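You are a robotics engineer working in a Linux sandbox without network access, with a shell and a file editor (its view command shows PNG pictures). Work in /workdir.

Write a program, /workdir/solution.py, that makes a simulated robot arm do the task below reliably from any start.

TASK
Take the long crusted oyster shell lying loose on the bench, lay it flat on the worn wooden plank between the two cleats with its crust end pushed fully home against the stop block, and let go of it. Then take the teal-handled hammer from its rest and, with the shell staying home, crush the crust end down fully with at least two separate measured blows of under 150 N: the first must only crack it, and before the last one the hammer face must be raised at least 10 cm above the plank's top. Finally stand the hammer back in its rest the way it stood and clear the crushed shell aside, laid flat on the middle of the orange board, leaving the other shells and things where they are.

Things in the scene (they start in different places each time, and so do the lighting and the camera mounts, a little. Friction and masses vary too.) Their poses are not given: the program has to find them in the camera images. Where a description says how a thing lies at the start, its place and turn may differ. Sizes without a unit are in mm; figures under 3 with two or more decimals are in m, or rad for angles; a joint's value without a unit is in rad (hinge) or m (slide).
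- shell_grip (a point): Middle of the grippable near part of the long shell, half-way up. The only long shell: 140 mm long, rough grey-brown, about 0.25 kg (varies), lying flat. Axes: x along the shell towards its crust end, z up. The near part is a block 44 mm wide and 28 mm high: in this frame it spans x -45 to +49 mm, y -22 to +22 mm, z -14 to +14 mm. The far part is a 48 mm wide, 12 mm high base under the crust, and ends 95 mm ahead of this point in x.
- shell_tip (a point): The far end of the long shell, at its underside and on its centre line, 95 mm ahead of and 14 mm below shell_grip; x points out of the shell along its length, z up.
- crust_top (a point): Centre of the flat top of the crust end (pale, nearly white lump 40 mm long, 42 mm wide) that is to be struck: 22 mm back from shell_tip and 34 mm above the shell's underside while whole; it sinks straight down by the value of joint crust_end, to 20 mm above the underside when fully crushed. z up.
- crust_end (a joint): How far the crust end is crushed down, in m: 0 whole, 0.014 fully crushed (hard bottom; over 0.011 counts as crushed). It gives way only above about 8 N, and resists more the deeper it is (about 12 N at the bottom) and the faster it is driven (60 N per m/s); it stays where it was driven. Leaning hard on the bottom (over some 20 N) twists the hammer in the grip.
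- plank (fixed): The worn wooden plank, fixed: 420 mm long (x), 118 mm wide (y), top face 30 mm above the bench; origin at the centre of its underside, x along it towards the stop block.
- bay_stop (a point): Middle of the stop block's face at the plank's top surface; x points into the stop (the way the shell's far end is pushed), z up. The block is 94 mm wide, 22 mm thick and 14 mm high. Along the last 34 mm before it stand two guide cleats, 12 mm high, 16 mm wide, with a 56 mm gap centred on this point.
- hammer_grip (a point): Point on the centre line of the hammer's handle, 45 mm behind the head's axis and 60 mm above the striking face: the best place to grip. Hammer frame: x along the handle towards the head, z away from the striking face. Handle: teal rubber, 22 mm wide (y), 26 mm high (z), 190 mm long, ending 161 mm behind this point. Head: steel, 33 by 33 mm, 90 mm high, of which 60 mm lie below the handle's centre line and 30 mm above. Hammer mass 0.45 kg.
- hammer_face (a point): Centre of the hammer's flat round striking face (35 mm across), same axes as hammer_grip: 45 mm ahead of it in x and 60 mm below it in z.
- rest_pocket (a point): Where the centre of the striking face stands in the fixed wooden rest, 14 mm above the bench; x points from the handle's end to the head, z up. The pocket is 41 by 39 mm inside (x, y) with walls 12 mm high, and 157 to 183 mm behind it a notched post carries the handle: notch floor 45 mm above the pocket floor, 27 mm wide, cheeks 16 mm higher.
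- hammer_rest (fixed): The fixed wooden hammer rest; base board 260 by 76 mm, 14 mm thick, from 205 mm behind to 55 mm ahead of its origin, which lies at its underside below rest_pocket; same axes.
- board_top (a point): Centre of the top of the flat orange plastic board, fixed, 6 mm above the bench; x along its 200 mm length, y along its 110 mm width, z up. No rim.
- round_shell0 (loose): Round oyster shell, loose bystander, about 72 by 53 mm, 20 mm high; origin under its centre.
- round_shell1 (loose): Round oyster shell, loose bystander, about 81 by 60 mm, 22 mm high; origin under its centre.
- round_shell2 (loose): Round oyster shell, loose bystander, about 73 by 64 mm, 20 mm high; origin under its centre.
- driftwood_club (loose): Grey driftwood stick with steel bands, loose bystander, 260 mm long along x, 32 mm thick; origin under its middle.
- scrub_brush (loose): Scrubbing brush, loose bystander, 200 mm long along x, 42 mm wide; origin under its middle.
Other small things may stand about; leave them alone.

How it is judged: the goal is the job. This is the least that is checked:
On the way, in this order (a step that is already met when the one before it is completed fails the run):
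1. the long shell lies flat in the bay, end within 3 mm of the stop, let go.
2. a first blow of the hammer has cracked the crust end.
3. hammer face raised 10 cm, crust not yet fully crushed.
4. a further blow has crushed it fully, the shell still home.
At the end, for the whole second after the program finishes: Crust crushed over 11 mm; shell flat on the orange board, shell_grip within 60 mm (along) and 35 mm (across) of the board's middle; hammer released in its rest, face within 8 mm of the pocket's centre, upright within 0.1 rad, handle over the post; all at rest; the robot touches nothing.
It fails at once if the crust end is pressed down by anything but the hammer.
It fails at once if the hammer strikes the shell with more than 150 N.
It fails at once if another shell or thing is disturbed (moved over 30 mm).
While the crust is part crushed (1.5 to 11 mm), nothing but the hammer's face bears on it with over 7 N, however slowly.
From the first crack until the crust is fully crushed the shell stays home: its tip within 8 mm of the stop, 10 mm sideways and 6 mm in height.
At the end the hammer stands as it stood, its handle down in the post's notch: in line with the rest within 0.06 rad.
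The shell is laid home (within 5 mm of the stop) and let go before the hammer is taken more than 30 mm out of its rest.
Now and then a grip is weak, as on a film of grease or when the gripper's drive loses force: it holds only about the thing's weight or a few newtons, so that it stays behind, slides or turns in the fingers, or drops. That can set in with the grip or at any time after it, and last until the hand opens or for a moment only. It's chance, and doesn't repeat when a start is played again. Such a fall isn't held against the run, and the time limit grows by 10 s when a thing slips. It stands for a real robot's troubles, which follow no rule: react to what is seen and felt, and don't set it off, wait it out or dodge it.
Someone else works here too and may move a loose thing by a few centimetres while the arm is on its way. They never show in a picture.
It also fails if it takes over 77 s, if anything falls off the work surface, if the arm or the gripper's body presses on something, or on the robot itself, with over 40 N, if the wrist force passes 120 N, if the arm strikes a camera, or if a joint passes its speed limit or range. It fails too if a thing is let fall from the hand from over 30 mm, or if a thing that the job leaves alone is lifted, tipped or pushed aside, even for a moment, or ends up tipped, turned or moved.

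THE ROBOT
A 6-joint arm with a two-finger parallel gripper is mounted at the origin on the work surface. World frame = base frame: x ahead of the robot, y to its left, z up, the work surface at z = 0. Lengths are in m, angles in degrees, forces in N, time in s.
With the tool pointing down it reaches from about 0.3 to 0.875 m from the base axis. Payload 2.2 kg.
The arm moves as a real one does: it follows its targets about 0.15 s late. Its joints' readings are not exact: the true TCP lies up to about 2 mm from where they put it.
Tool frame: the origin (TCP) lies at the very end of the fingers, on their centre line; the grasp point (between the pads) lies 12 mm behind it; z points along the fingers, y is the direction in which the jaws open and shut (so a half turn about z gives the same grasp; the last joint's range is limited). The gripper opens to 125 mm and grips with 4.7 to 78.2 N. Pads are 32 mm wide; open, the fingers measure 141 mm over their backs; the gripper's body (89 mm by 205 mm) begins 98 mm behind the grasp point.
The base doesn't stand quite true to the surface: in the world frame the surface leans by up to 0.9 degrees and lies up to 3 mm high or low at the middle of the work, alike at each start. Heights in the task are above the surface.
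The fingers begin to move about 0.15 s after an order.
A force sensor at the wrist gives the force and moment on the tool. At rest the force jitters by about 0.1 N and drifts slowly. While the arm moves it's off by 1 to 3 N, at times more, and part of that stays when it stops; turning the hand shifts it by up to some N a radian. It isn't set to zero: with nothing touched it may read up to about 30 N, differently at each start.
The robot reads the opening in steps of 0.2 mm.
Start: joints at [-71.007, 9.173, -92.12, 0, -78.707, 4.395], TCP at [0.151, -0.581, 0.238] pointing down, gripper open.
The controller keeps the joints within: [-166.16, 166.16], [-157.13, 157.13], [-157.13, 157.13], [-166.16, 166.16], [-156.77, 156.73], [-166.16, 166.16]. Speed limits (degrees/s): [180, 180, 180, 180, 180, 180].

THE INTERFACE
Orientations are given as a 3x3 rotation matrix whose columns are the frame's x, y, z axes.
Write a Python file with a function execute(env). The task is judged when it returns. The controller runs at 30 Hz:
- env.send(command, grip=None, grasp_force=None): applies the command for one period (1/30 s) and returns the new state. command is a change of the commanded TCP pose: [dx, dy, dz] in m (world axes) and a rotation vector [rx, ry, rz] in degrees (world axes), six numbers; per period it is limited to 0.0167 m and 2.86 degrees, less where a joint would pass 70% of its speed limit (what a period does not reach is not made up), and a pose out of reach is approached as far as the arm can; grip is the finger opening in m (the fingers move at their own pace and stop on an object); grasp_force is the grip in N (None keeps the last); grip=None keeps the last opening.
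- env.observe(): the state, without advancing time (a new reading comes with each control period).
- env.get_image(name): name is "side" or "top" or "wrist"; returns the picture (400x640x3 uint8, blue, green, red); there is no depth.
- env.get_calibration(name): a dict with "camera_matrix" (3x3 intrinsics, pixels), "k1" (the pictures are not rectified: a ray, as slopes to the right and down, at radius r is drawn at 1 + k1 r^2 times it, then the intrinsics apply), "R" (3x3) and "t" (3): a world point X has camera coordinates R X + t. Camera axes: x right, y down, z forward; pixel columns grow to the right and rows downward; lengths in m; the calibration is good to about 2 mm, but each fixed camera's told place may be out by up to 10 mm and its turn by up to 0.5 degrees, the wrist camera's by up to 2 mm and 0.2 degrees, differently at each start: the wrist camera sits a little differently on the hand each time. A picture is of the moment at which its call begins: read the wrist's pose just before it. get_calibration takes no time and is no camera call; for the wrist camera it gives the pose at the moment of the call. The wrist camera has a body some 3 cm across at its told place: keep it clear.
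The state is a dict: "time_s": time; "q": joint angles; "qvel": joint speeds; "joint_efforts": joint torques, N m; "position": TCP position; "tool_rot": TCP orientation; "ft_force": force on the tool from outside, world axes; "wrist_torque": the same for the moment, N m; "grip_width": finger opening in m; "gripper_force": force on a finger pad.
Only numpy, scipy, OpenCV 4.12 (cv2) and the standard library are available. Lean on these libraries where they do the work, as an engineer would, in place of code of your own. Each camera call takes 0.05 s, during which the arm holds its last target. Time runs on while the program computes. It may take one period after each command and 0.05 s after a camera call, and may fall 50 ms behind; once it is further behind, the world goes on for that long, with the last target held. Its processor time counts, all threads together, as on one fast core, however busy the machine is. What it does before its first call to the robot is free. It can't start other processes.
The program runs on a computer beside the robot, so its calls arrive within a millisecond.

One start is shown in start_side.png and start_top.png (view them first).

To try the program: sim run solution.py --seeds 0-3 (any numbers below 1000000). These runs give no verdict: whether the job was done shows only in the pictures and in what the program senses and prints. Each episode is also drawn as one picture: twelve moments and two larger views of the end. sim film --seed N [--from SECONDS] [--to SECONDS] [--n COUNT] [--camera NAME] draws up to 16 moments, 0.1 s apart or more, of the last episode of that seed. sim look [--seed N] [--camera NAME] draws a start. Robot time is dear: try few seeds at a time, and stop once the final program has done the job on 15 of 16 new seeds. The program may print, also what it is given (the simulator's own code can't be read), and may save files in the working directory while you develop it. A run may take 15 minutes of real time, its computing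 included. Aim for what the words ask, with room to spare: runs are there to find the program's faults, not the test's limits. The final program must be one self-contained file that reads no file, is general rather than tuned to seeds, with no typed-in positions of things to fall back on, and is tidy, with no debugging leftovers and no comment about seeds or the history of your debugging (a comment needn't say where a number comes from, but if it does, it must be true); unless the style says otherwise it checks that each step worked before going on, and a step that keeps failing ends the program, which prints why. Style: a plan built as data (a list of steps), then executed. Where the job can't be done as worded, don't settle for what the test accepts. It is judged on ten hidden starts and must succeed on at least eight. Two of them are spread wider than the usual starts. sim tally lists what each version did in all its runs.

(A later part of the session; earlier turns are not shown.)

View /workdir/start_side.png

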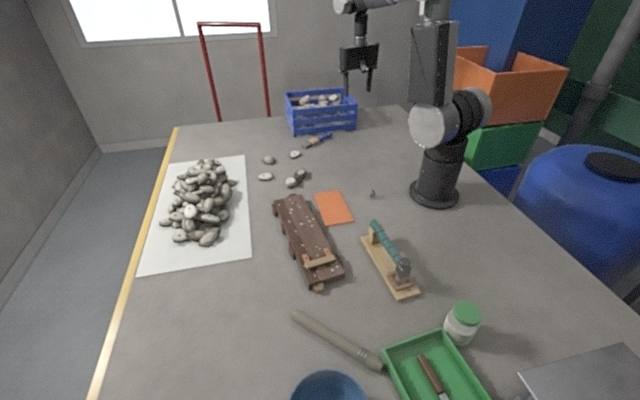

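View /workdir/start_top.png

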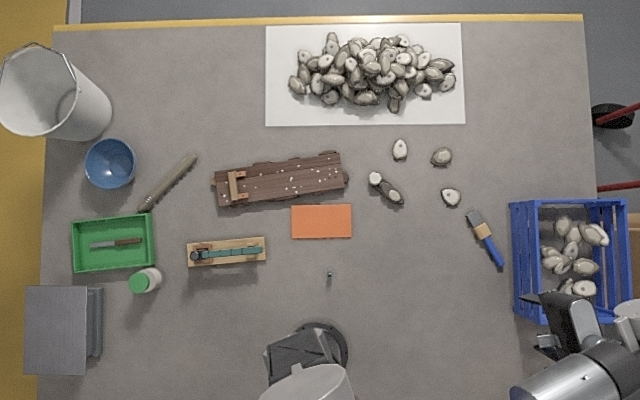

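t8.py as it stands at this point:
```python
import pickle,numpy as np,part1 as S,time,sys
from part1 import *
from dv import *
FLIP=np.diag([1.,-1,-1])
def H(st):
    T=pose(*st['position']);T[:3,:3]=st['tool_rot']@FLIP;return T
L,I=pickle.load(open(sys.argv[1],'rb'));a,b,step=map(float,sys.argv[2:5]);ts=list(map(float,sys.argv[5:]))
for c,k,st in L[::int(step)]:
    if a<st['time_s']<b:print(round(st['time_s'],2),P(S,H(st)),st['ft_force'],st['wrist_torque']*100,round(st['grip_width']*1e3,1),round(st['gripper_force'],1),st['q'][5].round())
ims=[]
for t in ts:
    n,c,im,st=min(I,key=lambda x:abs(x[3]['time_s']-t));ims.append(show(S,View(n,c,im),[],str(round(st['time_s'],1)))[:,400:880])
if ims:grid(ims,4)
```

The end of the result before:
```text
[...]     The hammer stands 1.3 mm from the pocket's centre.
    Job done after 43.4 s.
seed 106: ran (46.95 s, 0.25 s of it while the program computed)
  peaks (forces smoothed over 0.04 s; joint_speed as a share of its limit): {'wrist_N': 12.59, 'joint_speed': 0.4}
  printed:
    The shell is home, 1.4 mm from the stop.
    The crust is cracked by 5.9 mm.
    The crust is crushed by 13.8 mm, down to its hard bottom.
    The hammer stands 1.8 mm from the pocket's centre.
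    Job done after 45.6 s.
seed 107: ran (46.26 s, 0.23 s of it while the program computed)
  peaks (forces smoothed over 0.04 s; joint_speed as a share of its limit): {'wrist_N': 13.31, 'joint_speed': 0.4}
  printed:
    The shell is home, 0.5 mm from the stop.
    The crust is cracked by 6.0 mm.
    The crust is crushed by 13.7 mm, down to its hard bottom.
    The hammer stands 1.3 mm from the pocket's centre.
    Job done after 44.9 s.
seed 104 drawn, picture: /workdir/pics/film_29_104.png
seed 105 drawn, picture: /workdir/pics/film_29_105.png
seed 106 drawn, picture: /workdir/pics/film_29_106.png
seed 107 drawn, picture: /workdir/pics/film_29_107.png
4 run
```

```bash
cd /workdir; sim run solution.py --seeds 108-111
```

```text
seed 108: ran (43.58 s, 0.28 s of it while the program computed)
  peaks (forces smoothed over 0.04 s; joint_speed as a share of its limit): {'wrist_N': 12.43, 'joint_speed': 0.3}; upsets: ['long_shell was moved 27 mm at 2.4 s']
  printed:
    The shell is home, 1.0 mm from the stop.
    The crust is cracked by 5.9 mm.
    The crust is crushed by 14.3 mm, down to its hard bottom.
    The hammer stands 1.5 mm from the pocket's centre.
    Job done after 42.2 s.
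seed 109: ran (42.37 s, 0.3 s of it while the program computed)
  peaks (forces smoothed over 0.04 s; joint_speed as a share of its limit): {'wrist_N': 13.77, 'joint_speed': 0.31}
  printed:
    The shell is home, 0.9 mm from the stop.
    The crust is cracked by 4.7 mm.
    The crust is crushed by 11.7 mm, down to its hard bottom.
    The hammer stands 2.2 mm from the pocket's centre.
    Job done after 41.0 s.
seed 110: ran (46.83 s, 0.37 s of it while the program computed)
  peaks (forces smoothed over 0.04 s; joint_speed as a share of its limit): {'wrist_N': 13.61, 'joint_speed': 0.39}
  printed:
    The shell is home, 1.0 mm from the stop.
    The crust is cracked by 5.3 mm.
    The crust is crushed by 14.1 mm, down to its hard bottom.
    The hammer stands 0.8 mm from the pocket's centre.
    Job done after 45.5 s.
seed 111: ran (42.79 s, 0.29 s of it while the program computed)
  peaks (forces smoothed over 0.04 s; joint_speed as a share of its limit): {'wrist_N': 11.52, 'joint_speed': 0.32}
  printed:
    The shell is home, 0.8 mm from the stop.
    The crust is cracked by 5.2 mm.
    The crust is crushed by 13.0 mm, down to its hard bottom.
    The hammer stands 0.5 mm from the pocket's centre.
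    Job done after 41.4 s.
seed 108 drawn, picture: /workdir/pics/film_33_108.png
seed 109 drawn, picture: /workdir/pics/film_33_109.png
seed 110 drawn, picture: /workdir/pics/film_33_110.png
seed 111 drawn, picture: /workdir/pics/film_33_111.png
4 run
```

```bash
cd /workdir; cat part1.py part2.py dbg.py rec.py > dev.py; sim run dev.py --seeds 109 | cut -c1-170
```

```text
seed 109: ran (42.25 s, 0.18 s of it while the program computed)
  peaks (forces smoothed over 0.04 s; joint_speed as a share of its limit): {'wrist_N': 12.28, 'joint_speed': 0.31}
  printed:
      0.0 == survey the bench
      0.0 plank 0.8 [594.6 232.4  30.   85.    0.    0. ]
      0.0 orange board 0.9 [ 430. -100.    6.  -88.    0.    0.]
      0.0 hammer 0.76 [432.6 195.2  74.   96.    0.    0. ]
      0.0 long shell 0.84 [ 381.6 -363.    14.    70.     0.     0. ]
      0.0 == measure the board
       locate orange board [0.94] [0.99] [437.7 -83.1   1.9  91.7  -0.   -0.1]
      3.1 == measure the bay
       locate bay [0.81] [0.96] [600.1 244.1  30.3  87.    0.    0. ]
      4.7 == pick up the shell
       locate long shell [0.79, 0.72] [0.91, 0.29] [ 386.4 -349.8   12.    65.8   -0.2   -0. ]
      7.9 near [ 0.3  0.  -0.6 -0.1 -0.3 -0. ] 0.79
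      9.2 held [-20.3   0.    7.2   0.    0.    0. ] [-19.9  -1.9   7.1   0.   -0.    0. ] 0.6
      9.9 weight [-0.  -0.3  1.7]
      9.9 grip long shell [0.2 0.7 1.9] 0.74 [-19.6  -1.9   6.1   0.1  -1.7   0. ] 43.7 78
      9.9 == seat the shell
      12.2 grip long shell [-0.2 -0.5 -1. ] 0.71 [-20.7  -1.9   4.2   0.1  -1.2  -0. ] 43.7 78
      12.2 again [ 0.2  0.3  0.1  0.  -0.  -0. ] 0.87
       landed 2.4
      15.2 stop [0.3 0.3 3.8 0.  0.3 0.1] [-0.3 -6.8 -8.8]
      15.6 == check that the shell is home
       locate long shell [0.87, 0.76] [0.89, 0.38] [595.1 148.3  44.5  87.2  -0.1  -0. ]
      16.8 look back [-95.9  -0.1  14.1   0.3  -0.1  -0. ] [-0.9  0.4  0.3  0.3 -0.1 -0. ]
    The shell is home, 0.9 mm from the stop.
      16.8 == pick up the hammer
       locate hammer [0.74, 0.68] [0.82, 0.43] [443.5 213.1  70.5  92.9  -0.2  -0.2]
      18.1 rest [443.8 258.7  13.   92.7  -0.   -0. ] 0.99 [-0.2  2.4 -2.4  0.1 -0.2 -0.2]
      19.1 near [ 0.4  0.3 -1.6  0.1 -0.1 -0.1] 0.76
      20.4 held [-6.2  0.  21.2  0.   0.   0. ] [-5.8 -2.  21.1  0.   0.  -0. ] 0.72
      21.1 weight [0.2 0.3 4.3]
      21.1 grip hammer [-0.  -0.5 -1.1] 0.75 [-6.  -2.  20.3  0.   0.3 -0. ] 21.5 78
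      21.1 == aim the hammer
      22.6 grip hammer [-0.  -1.2 -1.9] 0.52 [-6.2 -2.  19.9  0.   0.8 -0. ] 21.5 78
      22.6 == check that the shell is still home
      22.6 crust [-1.   0.2  0.3  0.3 -0.1 -0. ] 0.79
      22.6 == crack the crust
      23.6 grip hammer [-0.  -1.5 -1.8] 0.54 [-6.2 -2.1 20.1  0.   1.1 -0. ] 21.5 78
      24.4 load 9.3 5.3
      24.4 grip hammer [0.3 0.7 1.2] 0.45 [-5.8 -2.2 20.  -0.  -0.6 -0. ] 21.5 78
    The crust is cracked by 4.1 mm.
      24.4 == crush the crust
      25.4 grip hammer [-0.1 -0.2 -0.4] 0.53 [-5.9 -2.  20.3  0.1  0.1 -0. ] 21.5 78
      26.5 load 13.9 14.0
      26.9 grip hammer [ 0.1 -0.5 -0.3] 0.51 [-6.1 -2.2 20.1  0.   0.2 -0. ] 21.5 78
    The crust is crushed by 14.2 mm, down to its hard bottom.
      26.9 == stand the hammer in its rest
      28.4 grip hammer [-0.   0.3  0.3] 0.71 [-5.8 -2.  20.   0.1 -0.3 -0. ] 21.5 78
      28.4 again [ 0.1  0.4  0.   0.   0.  -0. ] 0.79
       landed -1.3
      30.2 grip hammer [-0.1  0.   0.7] 0.78 [-5.9 -1.9 20.5  0.1 -0.1  0. ] 21.5 78
      30.7 == check the hammer
       locate hammer [0.74, 0.67] [0.79, 0.36] [444.9 213.4  71.2  93.1  -0.2  -0.1]
      31.9 look back [-45.3   1.   58.2   0.4  -0.2  -0.1] [-0.1  1.3 -1.6  0.4 -0.2 -0.1]
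    The hammer stands 2.1 mm from the pocket's centre.
      31.9 == pick up the crushed shell
       locate long shell [0.87, 0.76] [0.93, 0.35] [598.1 148.1  44.2  87.3   0.    0. ]
      34.2 near [ 0.1  0.2 -0.4  0.   0.1  0. ] 0.88
      35.4 held [-19.7   0.    7.2   0.    0.    0. ] [-19.8  -2.    7.2   0.1  -0.    0. ] 0.59
      36.2 weight [2.7 1.1 2.6]
      36.2 grip long shell [-0.6  0.4  1.5] 0.72 [-19.7  -2.    6.4   0.3  -1.4   0. ] 43.7 77
      36.2 == lay the shell on the board
      38.0 grip long shell [-0.6  0.8  2.5] 0.79 [-19.4  -2.    6.6   0.3  -1.9   0. ] 43.7 77
       landed 0.7
      39.7 == check the shell on the board
       locate long shell [0.88, 0.72] [0.88, 0.3] [ 439.1 -102.8   17.7   92.5   -0.1    0. ]
      40.9 look back [-19.8  -0.9  15.8   0.8  -0.1   0. ] [75.3  0.5  1.9  0.8 -0.1  0. ]
    Job done after 40.9 s.
    saved d/r2203387.pk t 40.95
seed 109 drawn, picture: /workdir/pics/film_34_109.png
1 run
```

```bash
cd /workdir; python3 t8.py d/r2203387.pk 25.35 27.0 1; ls -t d | head -20
```

```text
25.37 [593.3 183.7 183.3  87.    0.    0.2] [ -0.6   1.6 -12.8] [-18.1 -23.1  -5.7] 21.5 77.9 -66.0
25.4 [593.6 183.8 183.6  87.    0.    0.2] [ -0.3   1.5 -12.8] [-15.2 -27.8  -4.3] 21.5 77.9 -66.0
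25.43 [593.9 183.9 184.   87.    0.    0.2] [ -0.1   1.5 -13. ] [-15.5 -29.6  -6.1] 21.5 77.9 -66.0
25.52 [594.2 183.9 184.8  87.    0.    0.1] [ -0.3   1.7 -12.4] [-16.9 -27.2  -5.5] 21.5 77.9 -66.0
25.55 [594.3 183.9 185.   87.    0.    0.1] [ -0.7   1.7 -12.5] [-17.1 -27.1  -5. ] 21.5 77.9 -66.0
25.58 [594.4 183.9 185.2  87.    0.    0.1] [ -0.6   1.7 -12.3] [-16.7 -25.9  -4.8] 21.5 77.9 -66.0
25.62 [594.6 184.  185.3  87.    0.    0.1] [ -0.2   1.8 -12.2] [-15.6 -27.4  -5. ] 21.5 77.9 -66.0
25.65 [594.6 183.9 185.4  87.    0.    0.1] [ -0.4   1.6 -12.4] [-15.5 -28.7  -3.8] 21.5 77.9 -66.0
25.68 [594.6 183.9 185.3  87.    0.    0.1] [  0.    1.7 -12.4] [-16.  -27.9  -4.1] 21.5 77.9 -66.0
25.72 [594.6 183.9 185.2  87.    0.    0.1] [ -1.1   1.2 -12.1] [-20.6 -13.1  -4.6] 21.5 77.9 -66.0
25.75 [595.2 184.1 184.9  87.   -0.   -0. ] [ -1.5   1.5 -11.5] [-20.9 -13.1  -3.8] 21.5 77.9 -66.0
25.78 [596.4 184.5 184.2  87.   -0.1  -0.2] [  0.1   2.4 -10.3] [-14.5 -27.9  -4.7] 21.5 77.9 -66.0
25.82 [597.4 184.9 182.3  87.   -0.1  -0.3] [ 1.6  3.  -9.7] [-10.6 -39.8  -4.4] 21.5 77.9 -66.0
25.85 [597.8 185.  179.1  87.   -0.2  -0.4] [ 1.9  2.5 -9.8] [-10.7 -38.9  -5.6] 21.5 77.9 -66.0
25.88 [597.5 184.8 174.6  87.   -0.1  -0.4] [ 0.7  1.5 -9.7] [-12.  -32.   -4.6] 21.5 77.9 -66.0
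25.92 [596.8 184.6 169.2  87.   -0.1  -0.3] [ -0.4   2.1 -10.7] [-16.  -26.9  -4.6] 21.5 77.9 -66.0
25.95 [596.  184.3 163.1  87.   -0.1  -0.1] [ -0.5   1.  -11.4] [-16.7 -23.2  -5.3] 21.5 77.9 -66.0
25.98 [595.3 184.1 156.8  87.   -0.   -0. ] [ -0.9   2.6 -13. ] [-17.  -20.9  -3.1] 21.5 77.9 -66.0
26.02 [594.8 183.9 150.6  87.    0.    0. ] [ -1.9   2.9 -13.7] [-16.1 -20.7  -4.2] 21.5 77.9 -66.0
26.05 [594.5 183.7 144.3  87.    0.    0.1] [ -1.6   2.4 -12.8] [-17.4 -21.9  -3.7] 21.5 77.9 -66.0
26.08 [594.4 183.7 138.3  87.    0.    0.1] [ -1.5   2.5 -12.2] [-15.7 -23.1  -4.7] 21.5 77.9 -66.0
26.12 [594.5 183.6 132.4  87.    0.1   0.1] [ -1.3   1.9 -12.4] [-17.1 -25.8  -5. ] 21.5 77.9 -66.0
26.15 [594.6 183.5 126.5  87.    0.    0.1] [ -1.    1.5 -12.7] [-17.1 -26.2  -5.4] 21.5 77.9 -66.0
26.18 [594.7 183.5 120.7  87.    0.    0.1] [ -1.5   0.9 -12.7] [-17.2 -27.2  -3.5] 21.5 77.9 -66.0
26.22 [594.7 183.5 114.8  87.    0.    0.1] [ -0.2   1.1 -13.1] [-15.8 -26.7  -5.7] 21.5 77.9 -66.0
26.25 [594.7 183.5 108.9  87.    0.    0.1] [ -1.1   1.6 -13.3] [-15.3 -28.6  -4. ] 21.5 77.9 -66.0
26.28 [594.6 183.5 103.   87.    0.1   0.1] [ -0.7   1.7 -13.4] [-14.1 -32.   -5.6] 21.5 77.9 -66.0
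26.32 [594.3 183.2  97.5  87.    0.1   0.1] [-1.7  0.9 -2.4] [  9.2 -48.  -10.4] 21.5 77.9 -66.0
26.35 [594.5 183.1  94.5  87.    0.1   0.1] [-3.1  1.5 -1.3] [ 6.4 13.3 -0.8] 21.5 77.9 -66.0
26.38 [594.6 183.   93.   87.    0.1   0.1] [-3.1  0.9  0.1] [-0.3 47.6  4.3] 21.5 77.9 -66.0
26.42 [594.7 183.1  92.   87.    0.1   0.1] [-3.5  0.2  0.7] [-30.3  53.    2.1] 21.5 77.9 -66.0
26.45 [594.7 183.2  91.   87.    0.1   0.1] [-3.8  0.3 -0.1] [-22.1  55.9   3.1] 21.5 77.9 -66.0
26.48 [594.7 183.1  90.4  87.    0.1   0.1] [-4.2  0.8  0. ] [-9.6 64.2  4.2] 21.5 77.9 -66.0
26.52 [595.  183.1  90.1  87.    0.1   0.1] [-3.7 -0.7  1. ] [-31.9  38.2   2.6] 21.5 77.9 -66.0
26.55 [595.7 183.2  90.3  87.    0.1  -0. ] [-2.7 -0.5 -0.5] [-45.7  29.7   0.7] 21.5 77.9 -66.0
26.58 [595.8 183.2  90.2  87.    0.1  -0. ] [-3.6 -0.5  0.4] [-36.8  45.8  -0.3] 21.5 77.9 -66.0
26.62 [595.8 183.1  90.2  87.    0.1  -0. ] [-3.6 -0.6  0.2] [-42.2  45.    1. ] 21.5 77.9 -66.0
26.65 [595.8 183.2  90.2  87.    0.1  -0. ] [-3.6 -0.5  0.1] [-49.1  48.9   1.9] 21.5 77.9 -66.0
26.68 [595.8 183.2  90.2  87.    0.1  -0. ] [-3.9 -0.5  0.3] [-47.1  52.2   2.5] 21.5 77.9 -66.0
26.72 [595.8 183.1  90.2  87.    0.1  -0. ] [-4.  -0.8  0.8] [-43.4  59.2   2.9] 21.5 77.9 -66.0
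26.75 [595.8 183.1  90.2  87.    0.1  -0. ] [-4.2 -0.8  1.8] [-47.8  63.6   3.1] 21.5 77.9 -66.0
26.78 [595.8 183.1  90.2  87.    0.1  -0. ] [-4.3 -0.8  2.8] [-49.5  67.7   3.5] 21.5 77.9 -66.0
26.82 [595.8 183.1  90.1  87.    0.1  -0. ] [-4.8 -0.7  3.5] [-45.3  77.2   4.9] 21.5 77.9 -66.0
26.85 [595.8 183.1  90.1  87.    0.1  -0. ] [-4.8 -0.7  3.8] [-42.7  80.    5.4] 21.5 77.9 -66.0
26.88 [595.8 183.1  90.1  87.    0.1  -0. ] [-4.5 -0.8  2.9] [-44.9  75.8   3.6] 21.5 77.9 -66.0
26.92 [595.8 183.1  90.2  87.    0.1  -0. ] [-4.  -0.8  1. ] [-42.4  58.1   2.7] 21.5 77.9 -66.0
r2203387.pk
r2198741.pk
r2196737.pk
r2193672.pk
r2191226.pk
r2187747.pk
r2187630.pk
r2186859.pk
r2186430.pk
r2186377.pk
r2186316.pk
r2178845.pk
r2175634.pk
r2173228.pk
r2166260.pk
r2164724.pk
r2164694.pk
r2164401.pk
r2160552.pk
p1.pk
```

```bash
cd /workdir; sim run solution.py --seeds 112-115; sim tally | tail -4
```

```text
seed 112: ran (54.63 s, 0.42 s of it while the program computed)
  peaks (forces smoothed over 0.04 s; joint_speed as a share of its limit): {'wrist_N': 13.21, 'joint_speed': 0.34}
  printed:
    9.6 s: 'pick up the shell' failed: the grip has lost its force.
    15.1 s: 'pick up the shell' failed: the long shell stayed behind.
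    The shell is home, 0.8 mm from the stop.
    The crust is cracked by 4.7 mm.
    The crust is crushed by 13.6 mm, down to its hard bottom.
    The hammer stands 1.7 mm from the pocket's centre.
    Job done after 53.3 s.
seed 113: ran (52.57 s, 0.35 s of it while the program computed)
  peaks (forces smoothed over 0.04 s; joint_speed as a share of its limit): {'wrist_N': 11.89, 'joint_speed': 0.43}
  printed:
    The shell is home, 1.3 mm from the stop.
    24.9 s: 'pick up the hammer' failed: the hammer stayed behind.
    The crust is cracked by 4.5 mm.
    The crust is crushed by 13.2 mm, down to its hard bottom.
    The hammer stands 2.2 mm from the pocket's centre.
    Job done after 51.2 s.
seed 114: ran (53.72 s, 0.38 s of it while the program computed)
  peaks (forces smoothed over 0.04 s; joint_speed as a share of its limit): {'wrist_N': 13.22, 'joint_speed': 0.31}
  printed:
    The shell is home, 0.9 mm from the stop.
    22.4 s: 'pick up the hammer' failed: the hammer stayed behind.
    31.6 s: 'crack the crust' failed: the hammer has slipped in the fingers.
    The crust is cracked by 6.5 mm.
    The crust is crushed by 14.9 mm, down to its hard bottom.
    The hammer stands 1.5 mm from the pocket's centre.
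    Job done after 52.4 s.
seed 115: ran (53.25 s, 0.32 s of it while the program computed)
  peaks (forces smoothed over 0.04 s; joint_speed as a share of its limit): {'wrist_N': 12.05, 'joint_speed': 0.45}
  printed:
    17.2 s: 'check that the shell is home' failed: the shell is not home.
    The shell is home, 1.0 mm from the stop.
    The crust is cracked by 5.2 mm.
    The crust is crushed by 13.6 mm, down to its hard bottom.
    The hammer stands 1.0 mm from the pocket's centre.
    Job done after 51.9 s.
seed 112 drawn, picture: /workdir/pics/film_38_112.png
seed 113 drawn, picture: /workdir/pics/film_38_113.png
seed 114 drawn, picture: /workdir/pics/film_38_114.png
seed 115 drawn, picture: /workdir/pics/film_38_115.png
4 run
version 13, dev.py: 1 runs, on seeds 18; peak wrist force 12 N, highest fall 0 mm, largest shift of a thing to be left alone 0 mm
version 14, dev2.py: 1 runs, on seeds 19; peak wrist force 22 N, highest fall 18 mm, largest shift of a thing to be left alone 0 mm
version 15, solution.py as it stands: 16 runs, on seeds 100-115; peak wrist force 14 N, highest fall 0 mm, largest shift of a thing to be left alone 0 mm
version 16, dev.py: 1 runs, on seeds 109; peak wrist force 12 N, highest fall 0 mm, largest shift of a thing to be left alone 0 mm
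```

```bash
cd /workdir; python3 - <<'E'
import cv2,glob,numpy as np
ims=[]
for s in range(100,116):
    f=sorted(glob.glob(f'pics/film_*_{s}.png'))[0]
    im=cv2.imread(f);h=im.shape[0]
    a=cv2.resize(im[675:,:600],(200,150),interpolation=cv2.INTER_AREA);b=cv2.resize(im[675+110:675+335,700:1000],(200,150),interpolation=cv2.INTER_AREA)
    c=np.hstack([a,b]);cv2.putText(c,str(s),(4,40),0,.6,(0,255,255),2);ims.append(c)
cv2.imwrite('m.png',np.vstack([np.hstack(ims[i:i+4]) for i in range(0,16,4)]))
E
sim film --seed 114 --from 29.5 --to 37 --n 16 --camera wrist; sim film --seed 115 --from 12 --to 18 --n 16 --camera wrist
```

View /workdir/m.png

```text
picture: /workdir/pics/part_2_114.png
picture: /workdir/pics/part_3_115.png
```

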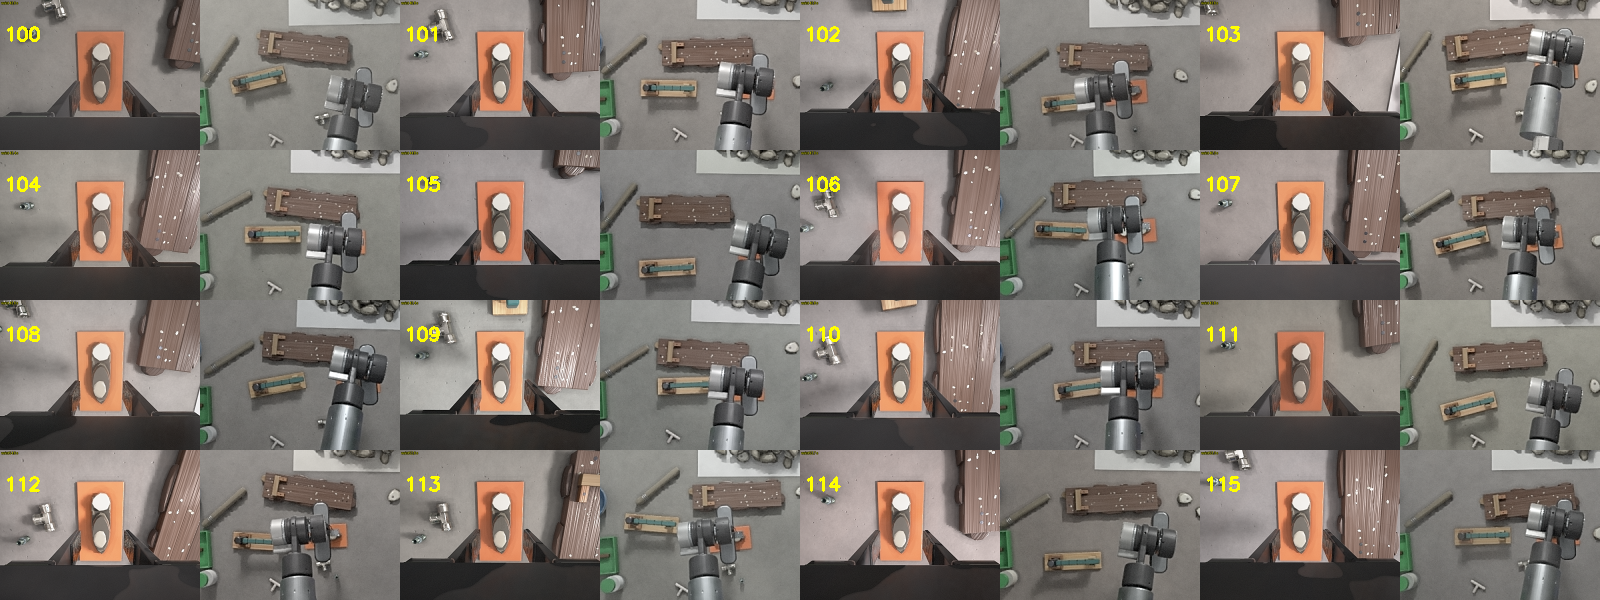

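View /workdir/pics/part_2_114.png

View /workdir/pics/part_3_115.png

```bash
cd /workdir; python3 -m pyflakes solution.py; grep -nE "DBG|open\(|pickle|seed|debug" solution.py; wc -l solution.py; sim tally | grep "as it stands"
```

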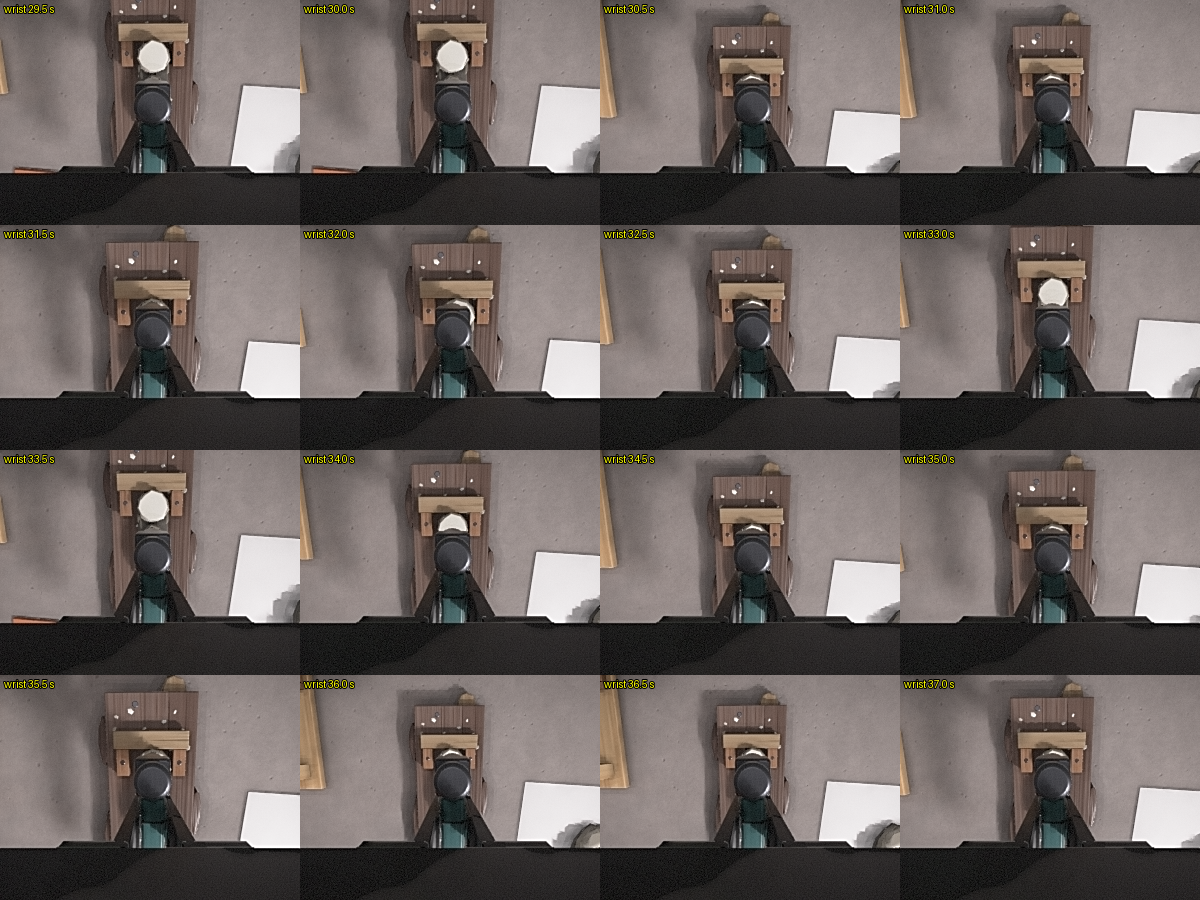

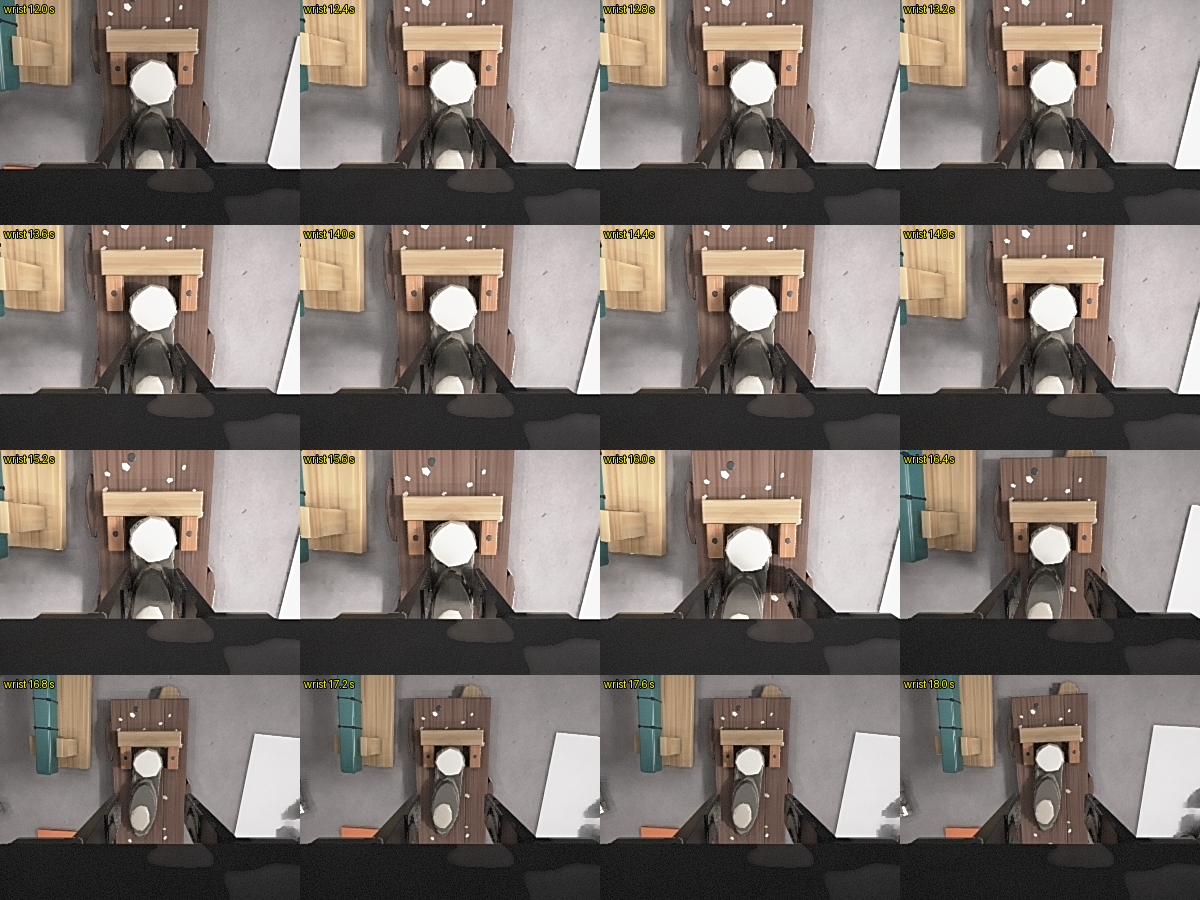

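```text
973 solution.py
version 15, solution.py as it stands: 16 runs, on seeds 100-115; peak wrist force 14 N, highest fall 0 mm, largest shift of a thing to be left alone 0 mm
```

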